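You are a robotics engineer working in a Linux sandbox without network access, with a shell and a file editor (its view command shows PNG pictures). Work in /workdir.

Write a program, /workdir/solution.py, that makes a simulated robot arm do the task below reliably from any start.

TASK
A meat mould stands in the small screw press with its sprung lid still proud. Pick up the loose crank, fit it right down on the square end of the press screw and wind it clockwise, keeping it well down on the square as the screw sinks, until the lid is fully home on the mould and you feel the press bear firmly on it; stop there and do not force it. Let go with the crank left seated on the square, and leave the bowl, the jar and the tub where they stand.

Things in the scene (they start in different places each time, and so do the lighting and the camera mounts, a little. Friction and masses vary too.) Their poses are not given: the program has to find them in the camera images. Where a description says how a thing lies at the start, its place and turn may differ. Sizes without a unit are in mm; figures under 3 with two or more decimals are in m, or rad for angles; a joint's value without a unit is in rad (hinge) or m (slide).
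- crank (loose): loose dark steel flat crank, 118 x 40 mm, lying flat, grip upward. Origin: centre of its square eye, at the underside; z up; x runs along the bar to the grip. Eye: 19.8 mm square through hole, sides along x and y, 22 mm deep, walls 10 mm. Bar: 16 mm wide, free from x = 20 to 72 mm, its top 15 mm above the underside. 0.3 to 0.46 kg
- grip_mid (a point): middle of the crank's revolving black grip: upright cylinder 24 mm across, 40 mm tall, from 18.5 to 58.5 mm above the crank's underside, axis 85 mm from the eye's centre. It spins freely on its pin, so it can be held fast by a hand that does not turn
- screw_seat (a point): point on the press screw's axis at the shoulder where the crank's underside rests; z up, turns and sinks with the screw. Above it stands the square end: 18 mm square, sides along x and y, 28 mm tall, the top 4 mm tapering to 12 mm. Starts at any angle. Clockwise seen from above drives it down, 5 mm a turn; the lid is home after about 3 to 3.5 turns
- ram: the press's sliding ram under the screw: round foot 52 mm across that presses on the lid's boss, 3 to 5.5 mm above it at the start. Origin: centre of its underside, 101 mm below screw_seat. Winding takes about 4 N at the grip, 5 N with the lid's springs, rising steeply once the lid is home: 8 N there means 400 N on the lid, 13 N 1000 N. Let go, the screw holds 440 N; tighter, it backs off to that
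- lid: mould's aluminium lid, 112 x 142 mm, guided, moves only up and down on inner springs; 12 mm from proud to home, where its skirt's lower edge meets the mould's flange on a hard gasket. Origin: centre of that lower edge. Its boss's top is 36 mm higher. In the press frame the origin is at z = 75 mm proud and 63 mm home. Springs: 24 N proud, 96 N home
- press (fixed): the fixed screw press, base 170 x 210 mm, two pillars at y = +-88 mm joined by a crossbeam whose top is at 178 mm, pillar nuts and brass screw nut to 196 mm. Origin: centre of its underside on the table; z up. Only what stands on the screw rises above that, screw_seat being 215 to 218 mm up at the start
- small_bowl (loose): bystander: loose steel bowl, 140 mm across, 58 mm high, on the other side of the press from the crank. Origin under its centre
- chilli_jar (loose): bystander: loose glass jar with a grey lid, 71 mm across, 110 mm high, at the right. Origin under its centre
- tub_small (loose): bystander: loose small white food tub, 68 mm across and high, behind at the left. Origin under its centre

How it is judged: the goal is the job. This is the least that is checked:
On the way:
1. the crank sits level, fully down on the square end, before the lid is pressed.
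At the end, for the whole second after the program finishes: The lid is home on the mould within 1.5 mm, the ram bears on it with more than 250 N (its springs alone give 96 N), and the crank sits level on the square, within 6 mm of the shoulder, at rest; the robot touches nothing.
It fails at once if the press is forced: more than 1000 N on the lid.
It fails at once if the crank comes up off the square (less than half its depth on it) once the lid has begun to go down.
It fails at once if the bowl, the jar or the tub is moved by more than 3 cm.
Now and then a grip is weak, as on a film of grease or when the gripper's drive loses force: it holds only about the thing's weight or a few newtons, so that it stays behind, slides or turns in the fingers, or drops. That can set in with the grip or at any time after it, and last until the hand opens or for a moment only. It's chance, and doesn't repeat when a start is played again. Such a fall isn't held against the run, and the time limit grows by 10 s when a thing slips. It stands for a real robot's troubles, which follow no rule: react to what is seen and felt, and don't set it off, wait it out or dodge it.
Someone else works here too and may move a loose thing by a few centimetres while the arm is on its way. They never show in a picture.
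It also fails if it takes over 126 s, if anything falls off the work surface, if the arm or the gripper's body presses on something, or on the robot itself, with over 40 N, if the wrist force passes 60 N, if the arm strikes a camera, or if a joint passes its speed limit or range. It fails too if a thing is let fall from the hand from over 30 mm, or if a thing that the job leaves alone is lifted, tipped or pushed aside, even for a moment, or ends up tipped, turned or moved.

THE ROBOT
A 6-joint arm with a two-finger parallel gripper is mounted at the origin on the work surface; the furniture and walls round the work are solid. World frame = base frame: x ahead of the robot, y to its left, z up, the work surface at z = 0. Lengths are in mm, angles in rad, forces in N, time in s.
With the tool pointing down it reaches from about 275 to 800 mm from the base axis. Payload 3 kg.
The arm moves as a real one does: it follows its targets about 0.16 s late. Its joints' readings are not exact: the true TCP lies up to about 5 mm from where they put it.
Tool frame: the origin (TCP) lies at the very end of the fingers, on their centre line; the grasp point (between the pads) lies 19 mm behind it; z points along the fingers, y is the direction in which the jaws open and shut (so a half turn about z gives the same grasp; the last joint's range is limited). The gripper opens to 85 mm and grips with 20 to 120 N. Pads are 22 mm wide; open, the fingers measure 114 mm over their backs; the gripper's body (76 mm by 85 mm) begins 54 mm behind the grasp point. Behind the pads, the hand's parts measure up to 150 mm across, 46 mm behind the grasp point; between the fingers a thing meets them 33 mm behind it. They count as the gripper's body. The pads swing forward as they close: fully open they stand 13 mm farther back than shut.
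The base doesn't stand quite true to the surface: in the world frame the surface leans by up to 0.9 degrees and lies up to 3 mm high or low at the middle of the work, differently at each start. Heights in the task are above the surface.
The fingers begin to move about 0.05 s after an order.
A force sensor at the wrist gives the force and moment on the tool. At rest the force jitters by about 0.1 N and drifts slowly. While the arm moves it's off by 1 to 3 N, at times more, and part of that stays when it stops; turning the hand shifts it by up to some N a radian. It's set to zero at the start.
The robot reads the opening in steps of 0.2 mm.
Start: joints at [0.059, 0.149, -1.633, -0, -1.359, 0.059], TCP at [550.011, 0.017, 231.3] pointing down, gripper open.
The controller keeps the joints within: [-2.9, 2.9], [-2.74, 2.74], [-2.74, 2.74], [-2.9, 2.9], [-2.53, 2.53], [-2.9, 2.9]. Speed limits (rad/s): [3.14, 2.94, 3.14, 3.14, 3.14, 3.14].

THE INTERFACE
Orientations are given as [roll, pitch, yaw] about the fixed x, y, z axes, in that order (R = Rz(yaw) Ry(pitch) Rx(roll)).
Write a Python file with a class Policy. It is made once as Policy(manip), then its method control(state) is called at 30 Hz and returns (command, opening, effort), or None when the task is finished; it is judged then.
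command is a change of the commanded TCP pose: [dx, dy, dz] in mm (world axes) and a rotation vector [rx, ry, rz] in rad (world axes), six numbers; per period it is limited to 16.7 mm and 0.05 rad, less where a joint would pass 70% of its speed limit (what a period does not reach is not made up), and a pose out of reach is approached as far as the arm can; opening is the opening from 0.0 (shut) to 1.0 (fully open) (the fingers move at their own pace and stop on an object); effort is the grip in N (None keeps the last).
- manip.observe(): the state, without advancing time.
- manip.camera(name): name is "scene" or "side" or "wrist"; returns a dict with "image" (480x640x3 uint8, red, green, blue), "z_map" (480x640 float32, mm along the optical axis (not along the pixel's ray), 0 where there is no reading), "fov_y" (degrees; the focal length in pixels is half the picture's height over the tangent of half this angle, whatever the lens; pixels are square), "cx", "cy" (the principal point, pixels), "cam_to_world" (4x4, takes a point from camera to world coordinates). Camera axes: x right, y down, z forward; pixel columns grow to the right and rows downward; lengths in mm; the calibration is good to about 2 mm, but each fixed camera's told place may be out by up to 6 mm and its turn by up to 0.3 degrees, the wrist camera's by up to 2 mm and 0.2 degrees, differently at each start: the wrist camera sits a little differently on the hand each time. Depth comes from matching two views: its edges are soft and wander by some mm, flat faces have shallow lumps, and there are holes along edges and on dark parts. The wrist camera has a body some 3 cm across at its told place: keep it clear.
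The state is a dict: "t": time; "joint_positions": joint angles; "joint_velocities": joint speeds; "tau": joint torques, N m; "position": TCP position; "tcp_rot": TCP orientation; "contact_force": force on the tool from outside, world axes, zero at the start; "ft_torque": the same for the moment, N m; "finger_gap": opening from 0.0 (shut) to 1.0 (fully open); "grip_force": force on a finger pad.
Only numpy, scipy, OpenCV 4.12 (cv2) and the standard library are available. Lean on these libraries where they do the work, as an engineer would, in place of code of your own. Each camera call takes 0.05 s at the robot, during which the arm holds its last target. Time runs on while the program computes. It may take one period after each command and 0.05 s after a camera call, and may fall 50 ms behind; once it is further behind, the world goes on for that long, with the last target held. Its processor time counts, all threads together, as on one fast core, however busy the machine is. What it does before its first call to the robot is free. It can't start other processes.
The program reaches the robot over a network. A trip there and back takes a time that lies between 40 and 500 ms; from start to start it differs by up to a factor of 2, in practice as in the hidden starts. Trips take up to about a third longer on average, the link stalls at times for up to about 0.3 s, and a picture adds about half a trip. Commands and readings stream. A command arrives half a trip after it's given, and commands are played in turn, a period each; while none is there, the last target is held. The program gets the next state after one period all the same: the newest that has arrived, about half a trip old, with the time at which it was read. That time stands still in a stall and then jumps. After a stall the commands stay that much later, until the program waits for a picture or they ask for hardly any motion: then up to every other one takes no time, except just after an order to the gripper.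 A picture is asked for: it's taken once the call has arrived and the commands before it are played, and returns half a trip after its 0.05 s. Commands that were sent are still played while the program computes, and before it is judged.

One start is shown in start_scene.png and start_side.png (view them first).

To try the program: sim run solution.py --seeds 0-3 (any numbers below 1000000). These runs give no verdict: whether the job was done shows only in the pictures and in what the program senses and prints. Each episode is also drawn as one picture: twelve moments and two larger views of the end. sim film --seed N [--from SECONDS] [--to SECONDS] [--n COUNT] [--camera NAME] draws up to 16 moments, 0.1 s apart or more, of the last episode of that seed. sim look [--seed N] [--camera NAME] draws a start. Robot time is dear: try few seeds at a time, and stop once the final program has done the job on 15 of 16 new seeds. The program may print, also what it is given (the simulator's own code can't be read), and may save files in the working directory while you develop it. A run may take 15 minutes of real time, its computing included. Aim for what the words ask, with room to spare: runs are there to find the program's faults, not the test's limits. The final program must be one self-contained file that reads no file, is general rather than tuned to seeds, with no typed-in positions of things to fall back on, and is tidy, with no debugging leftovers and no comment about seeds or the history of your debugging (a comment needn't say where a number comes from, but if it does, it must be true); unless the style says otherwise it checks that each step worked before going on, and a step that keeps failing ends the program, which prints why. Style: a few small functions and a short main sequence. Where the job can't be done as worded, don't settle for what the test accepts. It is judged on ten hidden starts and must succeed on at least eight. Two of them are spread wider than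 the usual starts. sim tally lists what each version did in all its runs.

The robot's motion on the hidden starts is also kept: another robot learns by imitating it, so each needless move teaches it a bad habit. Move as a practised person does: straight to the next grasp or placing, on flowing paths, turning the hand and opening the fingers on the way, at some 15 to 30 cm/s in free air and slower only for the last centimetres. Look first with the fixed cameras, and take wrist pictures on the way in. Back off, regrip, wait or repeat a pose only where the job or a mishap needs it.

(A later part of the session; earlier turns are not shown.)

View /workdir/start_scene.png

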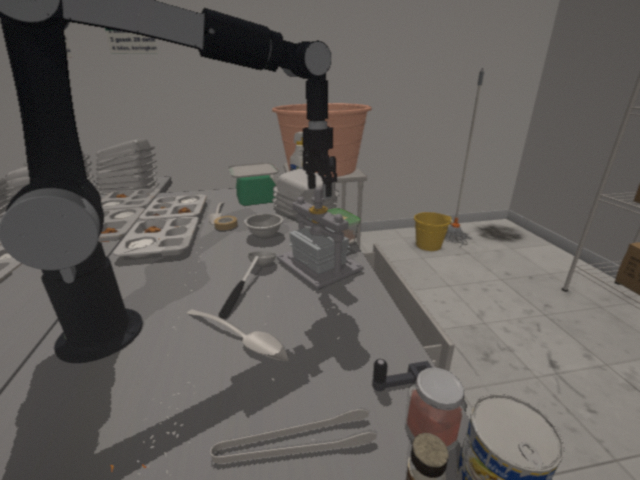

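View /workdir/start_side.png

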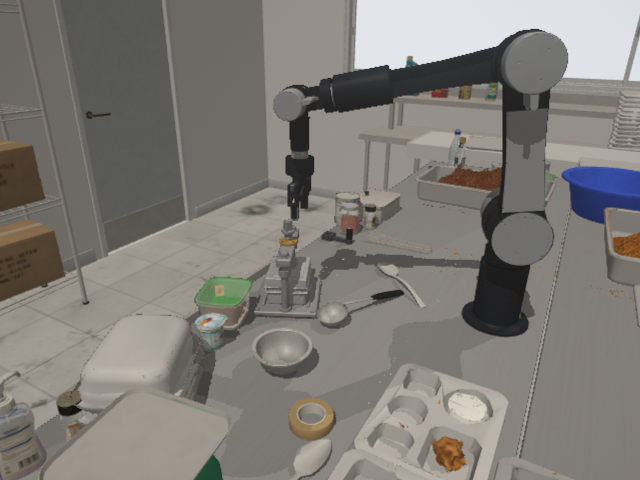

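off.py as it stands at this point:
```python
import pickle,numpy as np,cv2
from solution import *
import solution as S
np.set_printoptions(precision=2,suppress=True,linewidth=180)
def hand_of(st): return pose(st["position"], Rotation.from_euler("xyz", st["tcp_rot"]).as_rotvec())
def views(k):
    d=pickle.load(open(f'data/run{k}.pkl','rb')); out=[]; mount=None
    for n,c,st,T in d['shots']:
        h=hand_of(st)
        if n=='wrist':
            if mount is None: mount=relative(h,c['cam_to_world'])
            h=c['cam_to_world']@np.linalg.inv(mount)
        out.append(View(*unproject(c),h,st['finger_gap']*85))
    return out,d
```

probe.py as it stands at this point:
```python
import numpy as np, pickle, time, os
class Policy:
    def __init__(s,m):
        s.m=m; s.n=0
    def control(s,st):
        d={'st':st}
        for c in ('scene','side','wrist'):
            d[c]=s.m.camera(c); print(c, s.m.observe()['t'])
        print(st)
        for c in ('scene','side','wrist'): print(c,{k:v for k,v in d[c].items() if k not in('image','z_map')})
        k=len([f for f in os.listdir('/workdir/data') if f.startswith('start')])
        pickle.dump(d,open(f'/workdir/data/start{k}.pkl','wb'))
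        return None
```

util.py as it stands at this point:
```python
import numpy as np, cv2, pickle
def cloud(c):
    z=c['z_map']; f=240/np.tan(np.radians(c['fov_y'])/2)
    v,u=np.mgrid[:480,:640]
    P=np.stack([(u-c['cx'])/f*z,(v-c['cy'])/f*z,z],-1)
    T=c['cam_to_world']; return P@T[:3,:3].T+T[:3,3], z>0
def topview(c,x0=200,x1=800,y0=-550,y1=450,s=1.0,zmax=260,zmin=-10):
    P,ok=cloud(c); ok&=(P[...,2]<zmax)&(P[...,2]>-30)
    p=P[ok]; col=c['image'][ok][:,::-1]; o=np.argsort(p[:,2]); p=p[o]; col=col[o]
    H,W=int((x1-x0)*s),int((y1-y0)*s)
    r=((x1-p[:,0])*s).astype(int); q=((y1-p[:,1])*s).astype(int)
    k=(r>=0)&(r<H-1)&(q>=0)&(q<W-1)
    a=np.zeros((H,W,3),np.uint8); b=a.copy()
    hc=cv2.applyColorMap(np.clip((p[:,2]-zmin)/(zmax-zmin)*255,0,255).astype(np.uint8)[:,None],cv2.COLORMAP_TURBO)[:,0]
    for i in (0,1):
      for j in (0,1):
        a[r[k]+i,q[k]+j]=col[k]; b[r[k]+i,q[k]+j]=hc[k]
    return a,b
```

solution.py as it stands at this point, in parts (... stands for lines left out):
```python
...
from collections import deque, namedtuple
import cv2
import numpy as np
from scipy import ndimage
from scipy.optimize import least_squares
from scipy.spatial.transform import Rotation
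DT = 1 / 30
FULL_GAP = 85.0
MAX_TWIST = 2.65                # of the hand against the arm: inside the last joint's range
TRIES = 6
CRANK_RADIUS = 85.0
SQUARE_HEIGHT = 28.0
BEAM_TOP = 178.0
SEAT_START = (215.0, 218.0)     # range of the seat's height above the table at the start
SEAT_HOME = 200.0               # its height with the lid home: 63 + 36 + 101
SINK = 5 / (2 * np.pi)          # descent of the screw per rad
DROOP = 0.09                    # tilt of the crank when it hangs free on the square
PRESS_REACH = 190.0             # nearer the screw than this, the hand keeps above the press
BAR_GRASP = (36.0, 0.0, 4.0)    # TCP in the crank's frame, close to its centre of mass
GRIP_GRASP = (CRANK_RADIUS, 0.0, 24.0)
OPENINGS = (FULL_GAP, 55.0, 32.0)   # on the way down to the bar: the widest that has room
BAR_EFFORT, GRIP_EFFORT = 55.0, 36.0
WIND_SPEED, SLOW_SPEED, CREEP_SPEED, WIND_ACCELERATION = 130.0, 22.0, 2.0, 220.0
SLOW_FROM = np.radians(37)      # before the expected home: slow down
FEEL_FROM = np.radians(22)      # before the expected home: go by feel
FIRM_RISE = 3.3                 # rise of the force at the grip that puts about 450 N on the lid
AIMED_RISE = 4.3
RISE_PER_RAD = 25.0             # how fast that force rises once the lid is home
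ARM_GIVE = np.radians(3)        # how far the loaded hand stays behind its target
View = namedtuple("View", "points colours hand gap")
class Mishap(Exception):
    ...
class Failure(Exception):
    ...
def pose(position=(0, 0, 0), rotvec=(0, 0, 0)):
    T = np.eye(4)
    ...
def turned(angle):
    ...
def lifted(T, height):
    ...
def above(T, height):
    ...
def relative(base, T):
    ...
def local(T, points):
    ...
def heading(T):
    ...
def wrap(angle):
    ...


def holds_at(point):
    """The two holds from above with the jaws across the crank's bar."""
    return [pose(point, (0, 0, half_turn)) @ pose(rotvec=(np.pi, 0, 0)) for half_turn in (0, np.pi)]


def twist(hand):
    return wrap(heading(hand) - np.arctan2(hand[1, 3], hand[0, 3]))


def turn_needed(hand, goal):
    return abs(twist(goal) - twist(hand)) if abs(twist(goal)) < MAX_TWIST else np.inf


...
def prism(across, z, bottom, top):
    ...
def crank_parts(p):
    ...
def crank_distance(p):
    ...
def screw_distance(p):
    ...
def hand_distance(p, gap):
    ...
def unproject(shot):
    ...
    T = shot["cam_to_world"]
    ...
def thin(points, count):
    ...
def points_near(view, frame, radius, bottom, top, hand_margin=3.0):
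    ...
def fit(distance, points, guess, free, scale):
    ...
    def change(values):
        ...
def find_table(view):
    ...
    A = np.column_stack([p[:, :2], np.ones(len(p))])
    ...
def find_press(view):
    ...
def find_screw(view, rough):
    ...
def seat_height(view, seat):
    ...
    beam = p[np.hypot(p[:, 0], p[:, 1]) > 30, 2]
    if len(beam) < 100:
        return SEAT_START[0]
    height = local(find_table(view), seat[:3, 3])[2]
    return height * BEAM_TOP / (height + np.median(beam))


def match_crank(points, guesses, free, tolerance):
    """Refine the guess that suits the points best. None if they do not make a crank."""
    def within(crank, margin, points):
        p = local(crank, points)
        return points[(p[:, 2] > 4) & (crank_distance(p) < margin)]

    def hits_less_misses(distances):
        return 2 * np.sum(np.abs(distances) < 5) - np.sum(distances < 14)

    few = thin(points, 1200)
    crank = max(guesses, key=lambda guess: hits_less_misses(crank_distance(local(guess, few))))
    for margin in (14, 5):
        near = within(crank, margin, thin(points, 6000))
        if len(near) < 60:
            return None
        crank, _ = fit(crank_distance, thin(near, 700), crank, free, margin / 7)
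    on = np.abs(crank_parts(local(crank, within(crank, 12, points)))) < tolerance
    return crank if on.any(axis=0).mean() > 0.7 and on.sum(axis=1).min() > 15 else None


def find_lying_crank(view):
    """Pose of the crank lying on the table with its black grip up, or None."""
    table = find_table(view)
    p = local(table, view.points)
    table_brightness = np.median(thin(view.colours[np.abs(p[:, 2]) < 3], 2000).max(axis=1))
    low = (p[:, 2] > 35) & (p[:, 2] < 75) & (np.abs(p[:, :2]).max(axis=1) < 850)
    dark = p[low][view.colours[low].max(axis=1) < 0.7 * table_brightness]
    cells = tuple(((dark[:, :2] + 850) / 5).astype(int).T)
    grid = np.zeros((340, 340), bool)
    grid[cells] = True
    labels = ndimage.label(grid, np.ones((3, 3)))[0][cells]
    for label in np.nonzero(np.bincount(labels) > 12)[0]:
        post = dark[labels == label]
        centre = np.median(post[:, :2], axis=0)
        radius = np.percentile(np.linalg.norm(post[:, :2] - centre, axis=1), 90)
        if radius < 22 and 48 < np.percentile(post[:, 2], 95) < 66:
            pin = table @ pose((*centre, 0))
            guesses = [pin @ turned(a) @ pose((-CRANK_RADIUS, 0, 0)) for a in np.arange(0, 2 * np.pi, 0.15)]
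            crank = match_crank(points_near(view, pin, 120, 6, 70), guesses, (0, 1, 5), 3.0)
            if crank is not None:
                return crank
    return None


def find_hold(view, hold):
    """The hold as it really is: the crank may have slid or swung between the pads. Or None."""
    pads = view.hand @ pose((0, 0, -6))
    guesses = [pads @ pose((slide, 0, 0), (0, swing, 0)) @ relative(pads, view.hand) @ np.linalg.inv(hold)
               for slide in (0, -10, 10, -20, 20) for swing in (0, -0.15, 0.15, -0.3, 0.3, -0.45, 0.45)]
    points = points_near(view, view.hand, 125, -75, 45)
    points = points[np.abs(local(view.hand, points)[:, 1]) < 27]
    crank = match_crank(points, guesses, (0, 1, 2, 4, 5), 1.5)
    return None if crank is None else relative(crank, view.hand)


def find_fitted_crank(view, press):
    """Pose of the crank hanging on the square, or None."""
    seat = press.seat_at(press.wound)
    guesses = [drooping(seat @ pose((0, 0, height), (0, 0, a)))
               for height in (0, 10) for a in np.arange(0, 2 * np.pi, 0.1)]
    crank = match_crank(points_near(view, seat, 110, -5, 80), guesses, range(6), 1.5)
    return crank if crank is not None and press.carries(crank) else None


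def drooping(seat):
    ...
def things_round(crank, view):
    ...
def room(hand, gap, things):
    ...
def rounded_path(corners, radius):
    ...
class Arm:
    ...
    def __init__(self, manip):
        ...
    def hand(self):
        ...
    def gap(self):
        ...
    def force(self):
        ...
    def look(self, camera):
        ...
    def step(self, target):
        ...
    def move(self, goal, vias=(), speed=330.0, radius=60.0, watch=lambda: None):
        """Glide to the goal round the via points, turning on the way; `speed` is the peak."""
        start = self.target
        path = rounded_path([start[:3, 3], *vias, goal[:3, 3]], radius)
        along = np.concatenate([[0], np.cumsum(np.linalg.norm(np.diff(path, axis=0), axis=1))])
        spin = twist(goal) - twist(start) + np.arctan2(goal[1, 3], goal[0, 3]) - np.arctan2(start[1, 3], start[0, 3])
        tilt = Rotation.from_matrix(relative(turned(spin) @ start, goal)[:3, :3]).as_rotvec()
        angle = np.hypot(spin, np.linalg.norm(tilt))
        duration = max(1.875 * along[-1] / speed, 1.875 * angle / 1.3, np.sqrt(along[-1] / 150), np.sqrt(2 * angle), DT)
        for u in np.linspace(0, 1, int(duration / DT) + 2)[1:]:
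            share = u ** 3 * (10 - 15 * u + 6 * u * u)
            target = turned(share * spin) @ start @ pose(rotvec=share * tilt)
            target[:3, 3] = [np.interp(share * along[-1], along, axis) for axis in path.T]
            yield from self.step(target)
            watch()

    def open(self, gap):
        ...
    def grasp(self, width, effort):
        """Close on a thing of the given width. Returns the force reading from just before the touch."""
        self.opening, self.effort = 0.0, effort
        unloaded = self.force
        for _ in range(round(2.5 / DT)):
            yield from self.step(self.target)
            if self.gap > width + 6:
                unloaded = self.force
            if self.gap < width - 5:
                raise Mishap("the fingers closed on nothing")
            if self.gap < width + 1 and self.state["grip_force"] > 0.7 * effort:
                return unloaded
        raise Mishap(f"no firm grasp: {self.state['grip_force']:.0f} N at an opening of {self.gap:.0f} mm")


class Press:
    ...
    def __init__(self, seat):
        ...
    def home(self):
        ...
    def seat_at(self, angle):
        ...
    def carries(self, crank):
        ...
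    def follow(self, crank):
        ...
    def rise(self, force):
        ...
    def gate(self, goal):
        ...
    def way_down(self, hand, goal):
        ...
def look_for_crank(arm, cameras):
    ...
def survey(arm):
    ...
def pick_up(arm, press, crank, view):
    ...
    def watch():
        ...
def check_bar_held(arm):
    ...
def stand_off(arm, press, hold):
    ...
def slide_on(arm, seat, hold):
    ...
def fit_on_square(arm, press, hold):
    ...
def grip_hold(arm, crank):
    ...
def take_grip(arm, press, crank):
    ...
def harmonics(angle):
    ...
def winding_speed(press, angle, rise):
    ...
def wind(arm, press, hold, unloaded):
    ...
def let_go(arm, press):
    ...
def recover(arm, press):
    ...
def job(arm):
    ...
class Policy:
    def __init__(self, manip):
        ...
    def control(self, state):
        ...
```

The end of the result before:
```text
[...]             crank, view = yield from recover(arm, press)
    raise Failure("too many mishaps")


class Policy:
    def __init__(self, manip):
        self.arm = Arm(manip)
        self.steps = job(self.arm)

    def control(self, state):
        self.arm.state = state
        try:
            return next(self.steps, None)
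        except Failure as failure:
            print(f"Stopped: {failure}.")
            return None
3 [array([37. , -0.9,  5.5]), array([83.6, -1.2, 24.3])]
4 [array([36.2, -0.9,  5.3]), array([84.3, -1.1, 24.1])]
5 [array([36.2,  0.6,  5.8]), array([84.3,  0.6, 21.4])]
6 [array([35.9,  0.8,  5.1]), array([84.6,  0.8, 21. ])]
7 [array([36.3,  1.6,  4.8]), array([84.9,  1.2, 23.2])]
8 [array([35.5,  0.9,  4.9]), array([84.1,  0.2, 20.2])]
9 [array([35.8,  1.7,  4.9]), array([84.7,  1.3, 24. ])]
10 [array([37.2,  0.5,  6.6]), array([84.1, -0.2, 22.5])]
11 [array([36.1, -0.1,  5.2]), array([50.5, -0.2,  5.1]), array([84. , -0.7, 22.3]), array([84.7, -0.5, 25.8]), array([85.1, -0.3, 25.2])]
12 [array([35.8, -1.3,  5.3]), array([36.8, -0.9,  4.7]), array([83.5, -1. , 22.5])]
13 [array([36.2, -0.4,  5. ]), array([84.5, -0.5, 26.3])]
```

```bash
cd /workdir; python3 - <<'E'
s=open('solution.py').read()
def rep(a,b):
    global s
    assert s.count(a)==1,(s.count(a),a); s=s.replace(a,b)
rep('''        unloaded = self.force
        for _ in range(round(2.5 / DT)):
            yield from self.step(self.target)
            if self.gap > width + 6:
                unloaded = self.force
            if self.gap < width - 5:
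                raise Mishap("the fingers closed on nothing")
            if self.gap''','''        unloaded = None
        for _ in range(round(2.5 / DT)):
            yield from self.step(self.target)
            if self.gap > width + 6:
                unloaded = self.force
            elif unloaded is None:      # the readings are still from before the fingers opened
                continue
            elif self.gap < width - 5:
                raise Mishap("the fingers closed on nothing")
            elif self.gap''')
rep('''def match_crank(points, guesses, free, tolerance):
    """Refine the guess that suits the points best. None if they do not make a crank."""''','''def match_crank(points, guesses, free, tolerance=1.5, parts=2):
    """Refine the guess that suits the points best. None unless they show that many of the crank's parts."""''')
rep("on.sum(axis=1).min() > 15 else","np.sum(on.sum(axis=1) > 15) >= parts else")
rep("(0, 1, 5), 3.0)","(0, 1, 5), tolerance=3.0, parts=3)")
rep("(0, 1, 2, 4, 5), 1.5)","(0, 1, 2, 4, 5))"); rep("range(6), 1.5)","range(6))")
rep('''def twist(hand):
    return wrap(heading(hand) - np.arctan2(hand[1, 3], hand[0, 3]))
''','''def bearing(T):
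    return np.arctan2(T[1, 3], T[0, 3])


def twist(hand):
    return wrap(heading(hand) - bearing(hand))
''')
rep("np.arctan2(goal[1, 3], goal[0, 3]) - np.arctan2(start[1, 3], start[0, 3])","bearing(goal) - bearing(start)")
open('solution.py','w').write(s)
E
cat > t11.py <<'E'
from off import *
for k in range(3,15):
    V,d=views(k); o=[]
    for v,s in list(zip(V,d['shots']))[:2]:
        cr=find_lying_crank(v) if s[0]!='wrist' else None
        if cr is not None: o=[round(room(lifted(cr@h,80),85,things_round(cr,v))) for h in holds_at(BAR_GRASP)]
    print(k,'hover room',o)
for k in (5,6,9):
    V,d=views(k); v=V[-1]; c=d['shots'][-1][1]; s=d['seat']
    g=s.copy(); g[:3,3]+=(0,0,-24-16); p=Press(g); cr=find_fitted_crank(v,p); p.seat=p.seat@pose((0,0,relative(g,cr)[2,3]-1.4))
    f=240/np.tan(np.radians(c['fov_y'])/2); hand=cv2.dilate(((c['z_map']<165)&(c['image'].max(2)<110)&(np.arange(480)[:,None]>295)).astype(np.uint8),np.ones((5,5)))>0
    pts=v.points[hand_distance(local(v.hand,v.points),v.gap)>6]; out=[]
    for a in np.arange(0,360,20):
        M=pose(v.hand[:3,3])@turned(np.radians(a))@pose(-v.hand[:3,3]); q=pts@M[:3,:3].T+M[:3,3]; w=local(c['cam_to_world'],q)
        u=(w[:,0]/w[:,2]*f+c['cx']).astype(int); r=(w[:,1]/w[:,2]*f+c['cy']).astype(int); ok=(u>=0)&(u<640)&(r>=0)&(r<480); ok[ok]=~hand[r[ok],u[ok]]
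        P=Press(M@p.seat); x=find_fitted_crank(View(q[ok],None,v.hand,v.gap),P); out.append(None if x is None else round(float(relative(P.seat,x)[2,3]),1))
    print(k,out)
E
python3 t11.py
```

```text
3 hover room [52, 52]
4 hover room [95, 95]
5 hover room [36, 36]
6 hover room [114, 78]
7 hover room [85, 85]
8 hover room [77, 40]
9 hover room [57, 57]
10 hover room [45, 45]
11 hover room [33, 33]
12 hover room [64, 64]
13 hover room [68, 115]
14 hover room [56, 56]
5 [1.4, 1.2, 1.6, 1.4, 1.5, 1.4, 1.3, 1.5, 1.4, 1.4, 1.5, 1.5, 1.5, 1.5, 1.5, 1.5, 1.5, 1.4]
6 [1.5, 1.5, 1.5, 1.2, 1.4, 1.5, 1.5, 1.4, 1.3, 1.3, 1.5, 1.5, 1.5, 1.5, 1.5, 1.5, 1.5, 1.5]
9 [1.3, 0.8, 1.3, 1.4, 1.4, 1.2, 1.2, 1.3, 1.4, 1.3, 1.4, 1.3, 1.2, 1.4, 1.4, 1.4, 1.4, 1.4]
```

```bash
cd /workdir; sim run solution.py --seeds 100-107
```

```text
seed 100: ran (33.07 s, 0.37 s of it while the program computed)
  peaks (forces smoothed over 0.04 s; joint_speed as a share of its limit): {'wrist_N': 27.49, 'joint_speed': 0.27}
  printed:
    The force at the grip rose by 3.3 N after 3.27 turns (home was expected at 3.25).
    Done: the crank is left on the square, 1.6 mm over the shoulder.
seed 101: ran (33.5 s, 0.23 s of it while the program computed)
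  peaks (forces smoothed over 0.04 s; joint_speed as a share of its limit): {'wrist_N': 26.68, 'joint_speed': 0.27}
  printed:
    The force at the grip rose by 3.3 N after 3.54 turns (home was expected at 3.53).
    Done: the crank is left on the square, 1.4 mm over the shoulder.
seed 102: ran (32.33 s, 0.31 s of it while the program computed)
  peaks (forces smoothed over 0.04 s; joint_speed as a share of its limit): {'wrist_N': 35.12, 'joint_speed': 0.31}; upsets: ['crank was moved 26 mm at 2.4 s']
  printed:
    The force at the grip rose by 3.4 N after 3.29 turns (home was expected at 3.27).
    Done: the crank is left on the square, 2.2 mm over the shoulder.
seed 103: ran (33.36 s, 0.13 s of it while the program computed)
  peaks (forces smoothed over 0.04 s; joint_speed as a share of its limit): {'wrist_N': 20.02, 'joint_speed': 0.25}; upsets: ['crank was moved 18 mm at 3.3 s']
  printed:
    The force at the grip rose by 3.4 N after 3.08 turns (home was expected at 3.08).
    Done: the crank is left on the square, 1.0 mm over the shoulder.
seed 104: ran (32.4 s, 0.28 s of it while the program computed)
  peaks (forces smoothed over 0.04 s; joint_speed as a share of its limit): {'wrist_N': 32.95, 'joint_speed': 0.26}
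  printed:
    The force at the grip rose by 3.5 N after 3.14 turns (home was expected at 3.14).
    Done: the crank is left on the square, 0.9 mm over the shoulder.
seed 105: ran (34.73 s, 0.38 s of it while the program computed)
  peaks (forces smoothed over 0.04 s; joint_speed as a share of its limit): {'wrist_N': 30.33, 'joint_speed': 0.18}; upsets: ['crank was moved 29 mm at 2.8 s']
  printed:
    The force at the grip rose by 3.6 N after 3.43 turns (home was expected at 3.39).
    Done: the crank is left on the square, 1.6 mm over the shoulder.
seed 106: ran (34.3 s, 0.41 s of it while the program computed)
  peaks (forces smoothed over 0.04 s; joint_speed as a share of its limit): {'wrist_N': 29.4, 'joint_speed': 0.24}
  printed:
    The force at the grip rose by 3.4 N after 3.48 turns (home was expected at 3.46).
    Done: the crank is left on the square, 1.5 mm over the shoulder.
seed 107: ran (34.02 s, 0.41 s of it while the program computed)
  peaks (forces smoothed over 0.04 s; joint_speed as a share of its limit): {'wrist_N': 31.67, 'joint_speed': 0.21}
  printed:
    The force at the grip rose by 3.4 N after 3.51 turns (home was expected at 3.50).
    Done: the crank is left on the square, 1.4 mm over the shoulder.
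seed 100 drawn, picture: /workdir/pics/film_28_100.png
seed 101 drawn, picture: /workdir/pics/film_28_101.png
seed 102 drawn, picture: /workdir/pics/film_28_102.png
seed 103 drawn, picture: /workdir/pics/film_28_103.png
seed 104 drawn, picture: /workdir/pics/film_28_104.png
seed 105 drawn, picture: /workdir/pics/film_28_105.png
seed 106 drawn, picture: /workdir/pics/film_28_106.png
seed 107 drawn, picture: /workdir/pics/film_28_107.png
8 run
```

View /workdir/pics/film_28_102.png

```bash
cd /workdir; sim run solution.py --seeds 108-115
```

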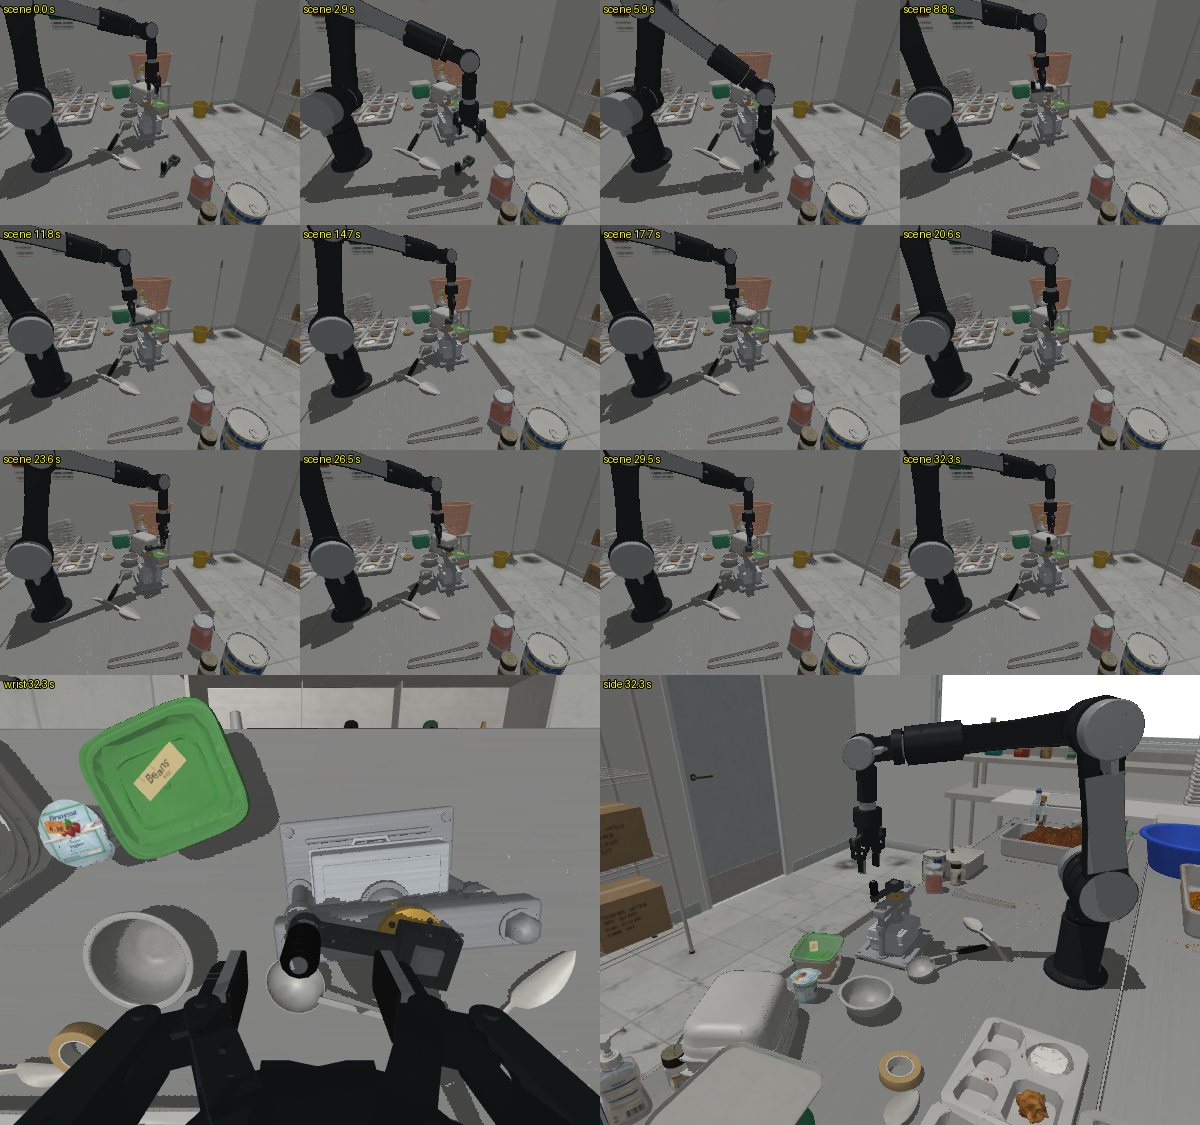

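```text
seed 108: ran (32.9 s, 0.48 s of it while the program computed)
  peaks (forces smoothed over 0.04 s; joint_speed as a share of its limit): {'wrist_N': 30.12, 'joint_speed': 0.34}; upsets: ['crank was moved 27 mm at 2.5 s']
  printed:
    The force at the grip rose by 3.4 N after 3.49 turns (home was expected at 3.49).
    Done: the crank is left on the square, 1.6 mm over the shoulder.
seed 109: ran (38.38 s, 0.76 s of it while the program computed)
  peaks (forces smoothed over 0.04 s; joint_speed as a share of its limit): {'wrist_N': 40.98, 'joint_speed': 0.2}
  printed:
    Mishap: the crank slipped out of the fingers.
    The force at the grip rose by 3.3 N after 3.45 turns (home was expected at 3.47).
    Done: the crank is left on the square, 0.9 mm over the shoulder.
seed 110: ran (3.14 s, 0.23 s of it while the program computed)
  peaks (forces smoothed over 0.04 s; joint_speed as a share of its limit): {'wrist_N': 0.01, 'joint_speed': 0.0}
  printed:
    Stopped: the crank is not to be seen lying grip up on the table.
seed 111: ran (41.11 s, 0.47 s of it while the program computed)
  peaks (forces smoothed over 0.04 s; joint_speed as a share of its limit): {'wrist_N': 22.8, 'joint_speed': 0.18}
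  printed:
    The eye did not go down the square.
    The force at the grip rose by 3.4 N after 3.35 turns (home was expected at 3.32).
    Done: the crank is left on the square, 1.3 mm over the shoulder.
seed 112: ran (33.52 s, 0.35 s of it while the program computed)
  peaks (forces smoothed over 0.04 s; joint_speed as a share of its limit): {'wrist_N': 35.95, 'joint_speed': 0.24}
  printed:
    The force at the grip rose by 3.5 N after 3.16 turns (home was expected at 3.13).
    Done: the crank is left on the square, 1.3 mm over the shoulder.
seed 113: ran (33.59 s, 0.3 s of it while the program computed)
  peaks (forces smoothed over 0.04 s; joint_speed as a share of its limit): {'wrist_N': 19.15, 'joint_speed': 0.21}
  printed:
    The force at the grip rose by 3.3 N after 3.48 turns (home was expected at 3.47).
    Done: the crank is left on the square, 1.9 mm over the shoulder.
seed 114: ran (34.33 s, 0.41 s of it while the program computed)
  peaks (forces smoothed over 0.04 s; joint_speed as a share of its limit): {'wrist_N': 29.57, 'joint_speed': 0.25}
  printed:
    The force at the grip rose by 3.3 N after 3.47 turns (home was expected at 3.47).
    Done: the crank is left on the square, 1.3 mm over the shoulder.
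seed 115: ran (33.42 s, 0.53 s of it while the program computed)
  peaks (forces smoothed over 0.04 s; joint_speed as a share of its limit): {'wrist_N': 19.38, 'joint_speed': 0.42}
  printed:
    The force at the grip rose by 3.4 N after 3.49 turns (home was expected at 3.50).
    Done: the crank is left on the square, 1.1 mm over the shoulder.
seed 108 drawn, picture: /workdir/pics/film_36_108.png
seed 109 drawn, picture: /workdir/pics/film_36_109.png
seed 111 drawn, picture: /workdir/pics/film_36_111.png
seed 112 drawn, picture: /workdir/pics/film_36_112.png
seed 113 drawn, picture: /workdir/pics/film_36_113.png
seed 114 drawn, picture: /workdir/pics/film_36_114.png
seed 115 drawn, picture: /workdir/pics/film_36_115.png
8 run
```

```bash
cd /workdir; sim run probe.py --seeds 110 | head -1; sim film --seed 111 --from 8 --to 16 --n 16 --camera wrist; sim film --seed 109 --from 5 --to 12.5 --n 16 --camera scene; cat > t12.py <<'E'
from off import *
from util import cloud
d=pickle.load(open('data/start4.pkl','rb')); top=[];bot=[]
for c in ('scene','side','wrist'):
    v=View(*unproject(d[c]),hand_of(d['st']),85); T=find_table(v); top.append(d[c]['image'][...,::-1]); P,ok=cloud(d[c])
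    h=cv2.applyColorMap(np.clip((local(T,P)[...,2]+10)/90*255,0,255).astype(np.uint8),cv2.COLORMAP_TURBO); h[~ok]=0; bot.append(h)
cv2.imwrite('pics/a.png',np.vstack([np.hstack(top),np.hstack(bot)]))
E
python3 t12.py; ls -t pics | head -4
```

View /workdir/pics/a.png

```text
seed 110: ran (2.91 s)
picture: /workdir/pics/part_1_111.png
picture: /workdir/pics/part_2_109.png
a.png
part_2_109.png
part_1_111.png
film_36_115.png
```

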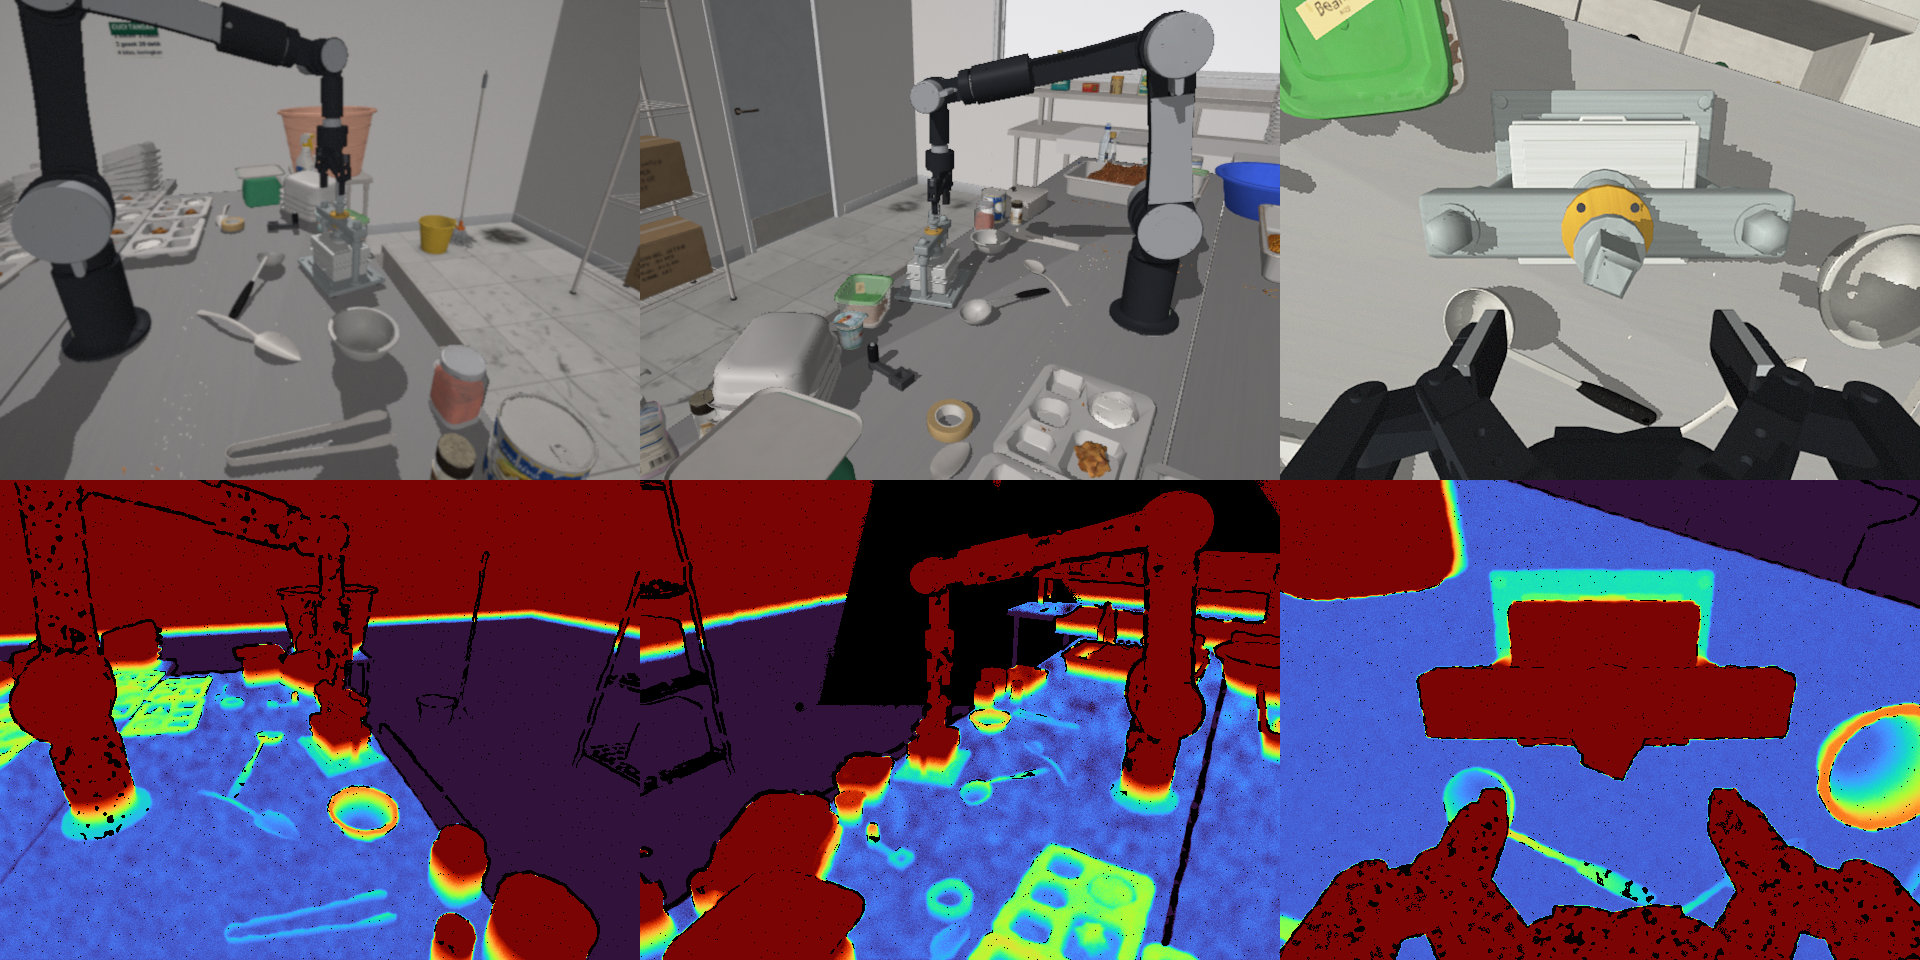

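```bash
cd /workdir; cat > t13.py <<'E'
from off import *
import glob
from scipy import ndimage
def dbg(view):
    table = find_table(view); p = local(table, view.points)
    tb = np.median(thin(view.colours[np.abs(p[:, 2]) < 3], 2000).max(axis=1))
    low = (p[:, 2] > 35) & (p[:, 2] < 75) & (np.abs(p[:, :2]).max(axis=1) < 850)
    dark = p[low][view.colours[low].max(axis=1) < 0.7 * tb]
    cells = tuple(((dark[:, :2] + 850) / 5).astype(int).T); grid = np.zeros((340, 340), bool); grid[cells] = True
    labels = ndimage.label(grid, np.ones((3, 3)))[0][cells]
    for label in np.nonzero(np.bincount(labels) > 3)[0]:
        post = dark[labels == label]; c = np.median(post[:, :2], axis=0)
        if 380<c[0]<660 and 180<c[1]<460: print('   ',tb,c,len(post),np.percentile(np.linalg.norm(post[:, :2] - c, axis=1), 90).round(1),np.percentile(post[:, 2], 95).round(1))
d=pickle.load(open('data/start4.pkl','rb'))
for c in ('scene','side'):
    v=View(*unproject(d[c]),hand_of(d['st']),85); r=find_lying_crank(v); print(c,None if r is None else r[:3,3]); dbg(v)
for k in (4,7,10,12):
    V,d=views(k)
    for v,s in zip(V,d['shots']):
        if s[0]!='wrist': r=find_lying_crank(v); print(k,s[0],None if r is None else r[:3,3]); dbg(v)
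E
python3 t13.py
```

View /workdir/pics/part_1_111.png

View /workdir/pics/part_2_109.png

```text
scene None
    128.0 [587.77 366.89] 20 7.6 56.3
    128.0 [588.65 389.66] 4 3.3 50.8
side None
    117.0 [588.09 380.18] 70 7.7 57.7
    117.0 [652.24 441.54] 27 22.8 73.7
4 scene None
    157.0 [415.69 327.42] 33 15.3 55.9
4 side [505.92 324.84   4.62]
    162.0 [417.93 347.69] 56 7.5 58.9
    162.0 [644.4  189.25] 5 6.0 47.3
7 scene None
    140.0 [519.84 358.59] 18 6.8 54.3
7 side [451.61 412.88   4.39]
    129.0 [522.29 381.76] 55 7.8 59.5
    129.0 [646.45 220.68] 70 20.8 63.6
10 scene None
10 side [535.44 294.88   1.97]
    143.0 [601.1  354.39] 63 8.5 58.4
    143.0 [643.67 214.78] 70 20.6 61.5
    143.0 [655.68 325.06] 66 35.6 60.5
12 scene [573.6  299.84  -7.61]
    106.0 [511.81 358.28] 23 8.1 55.9
```

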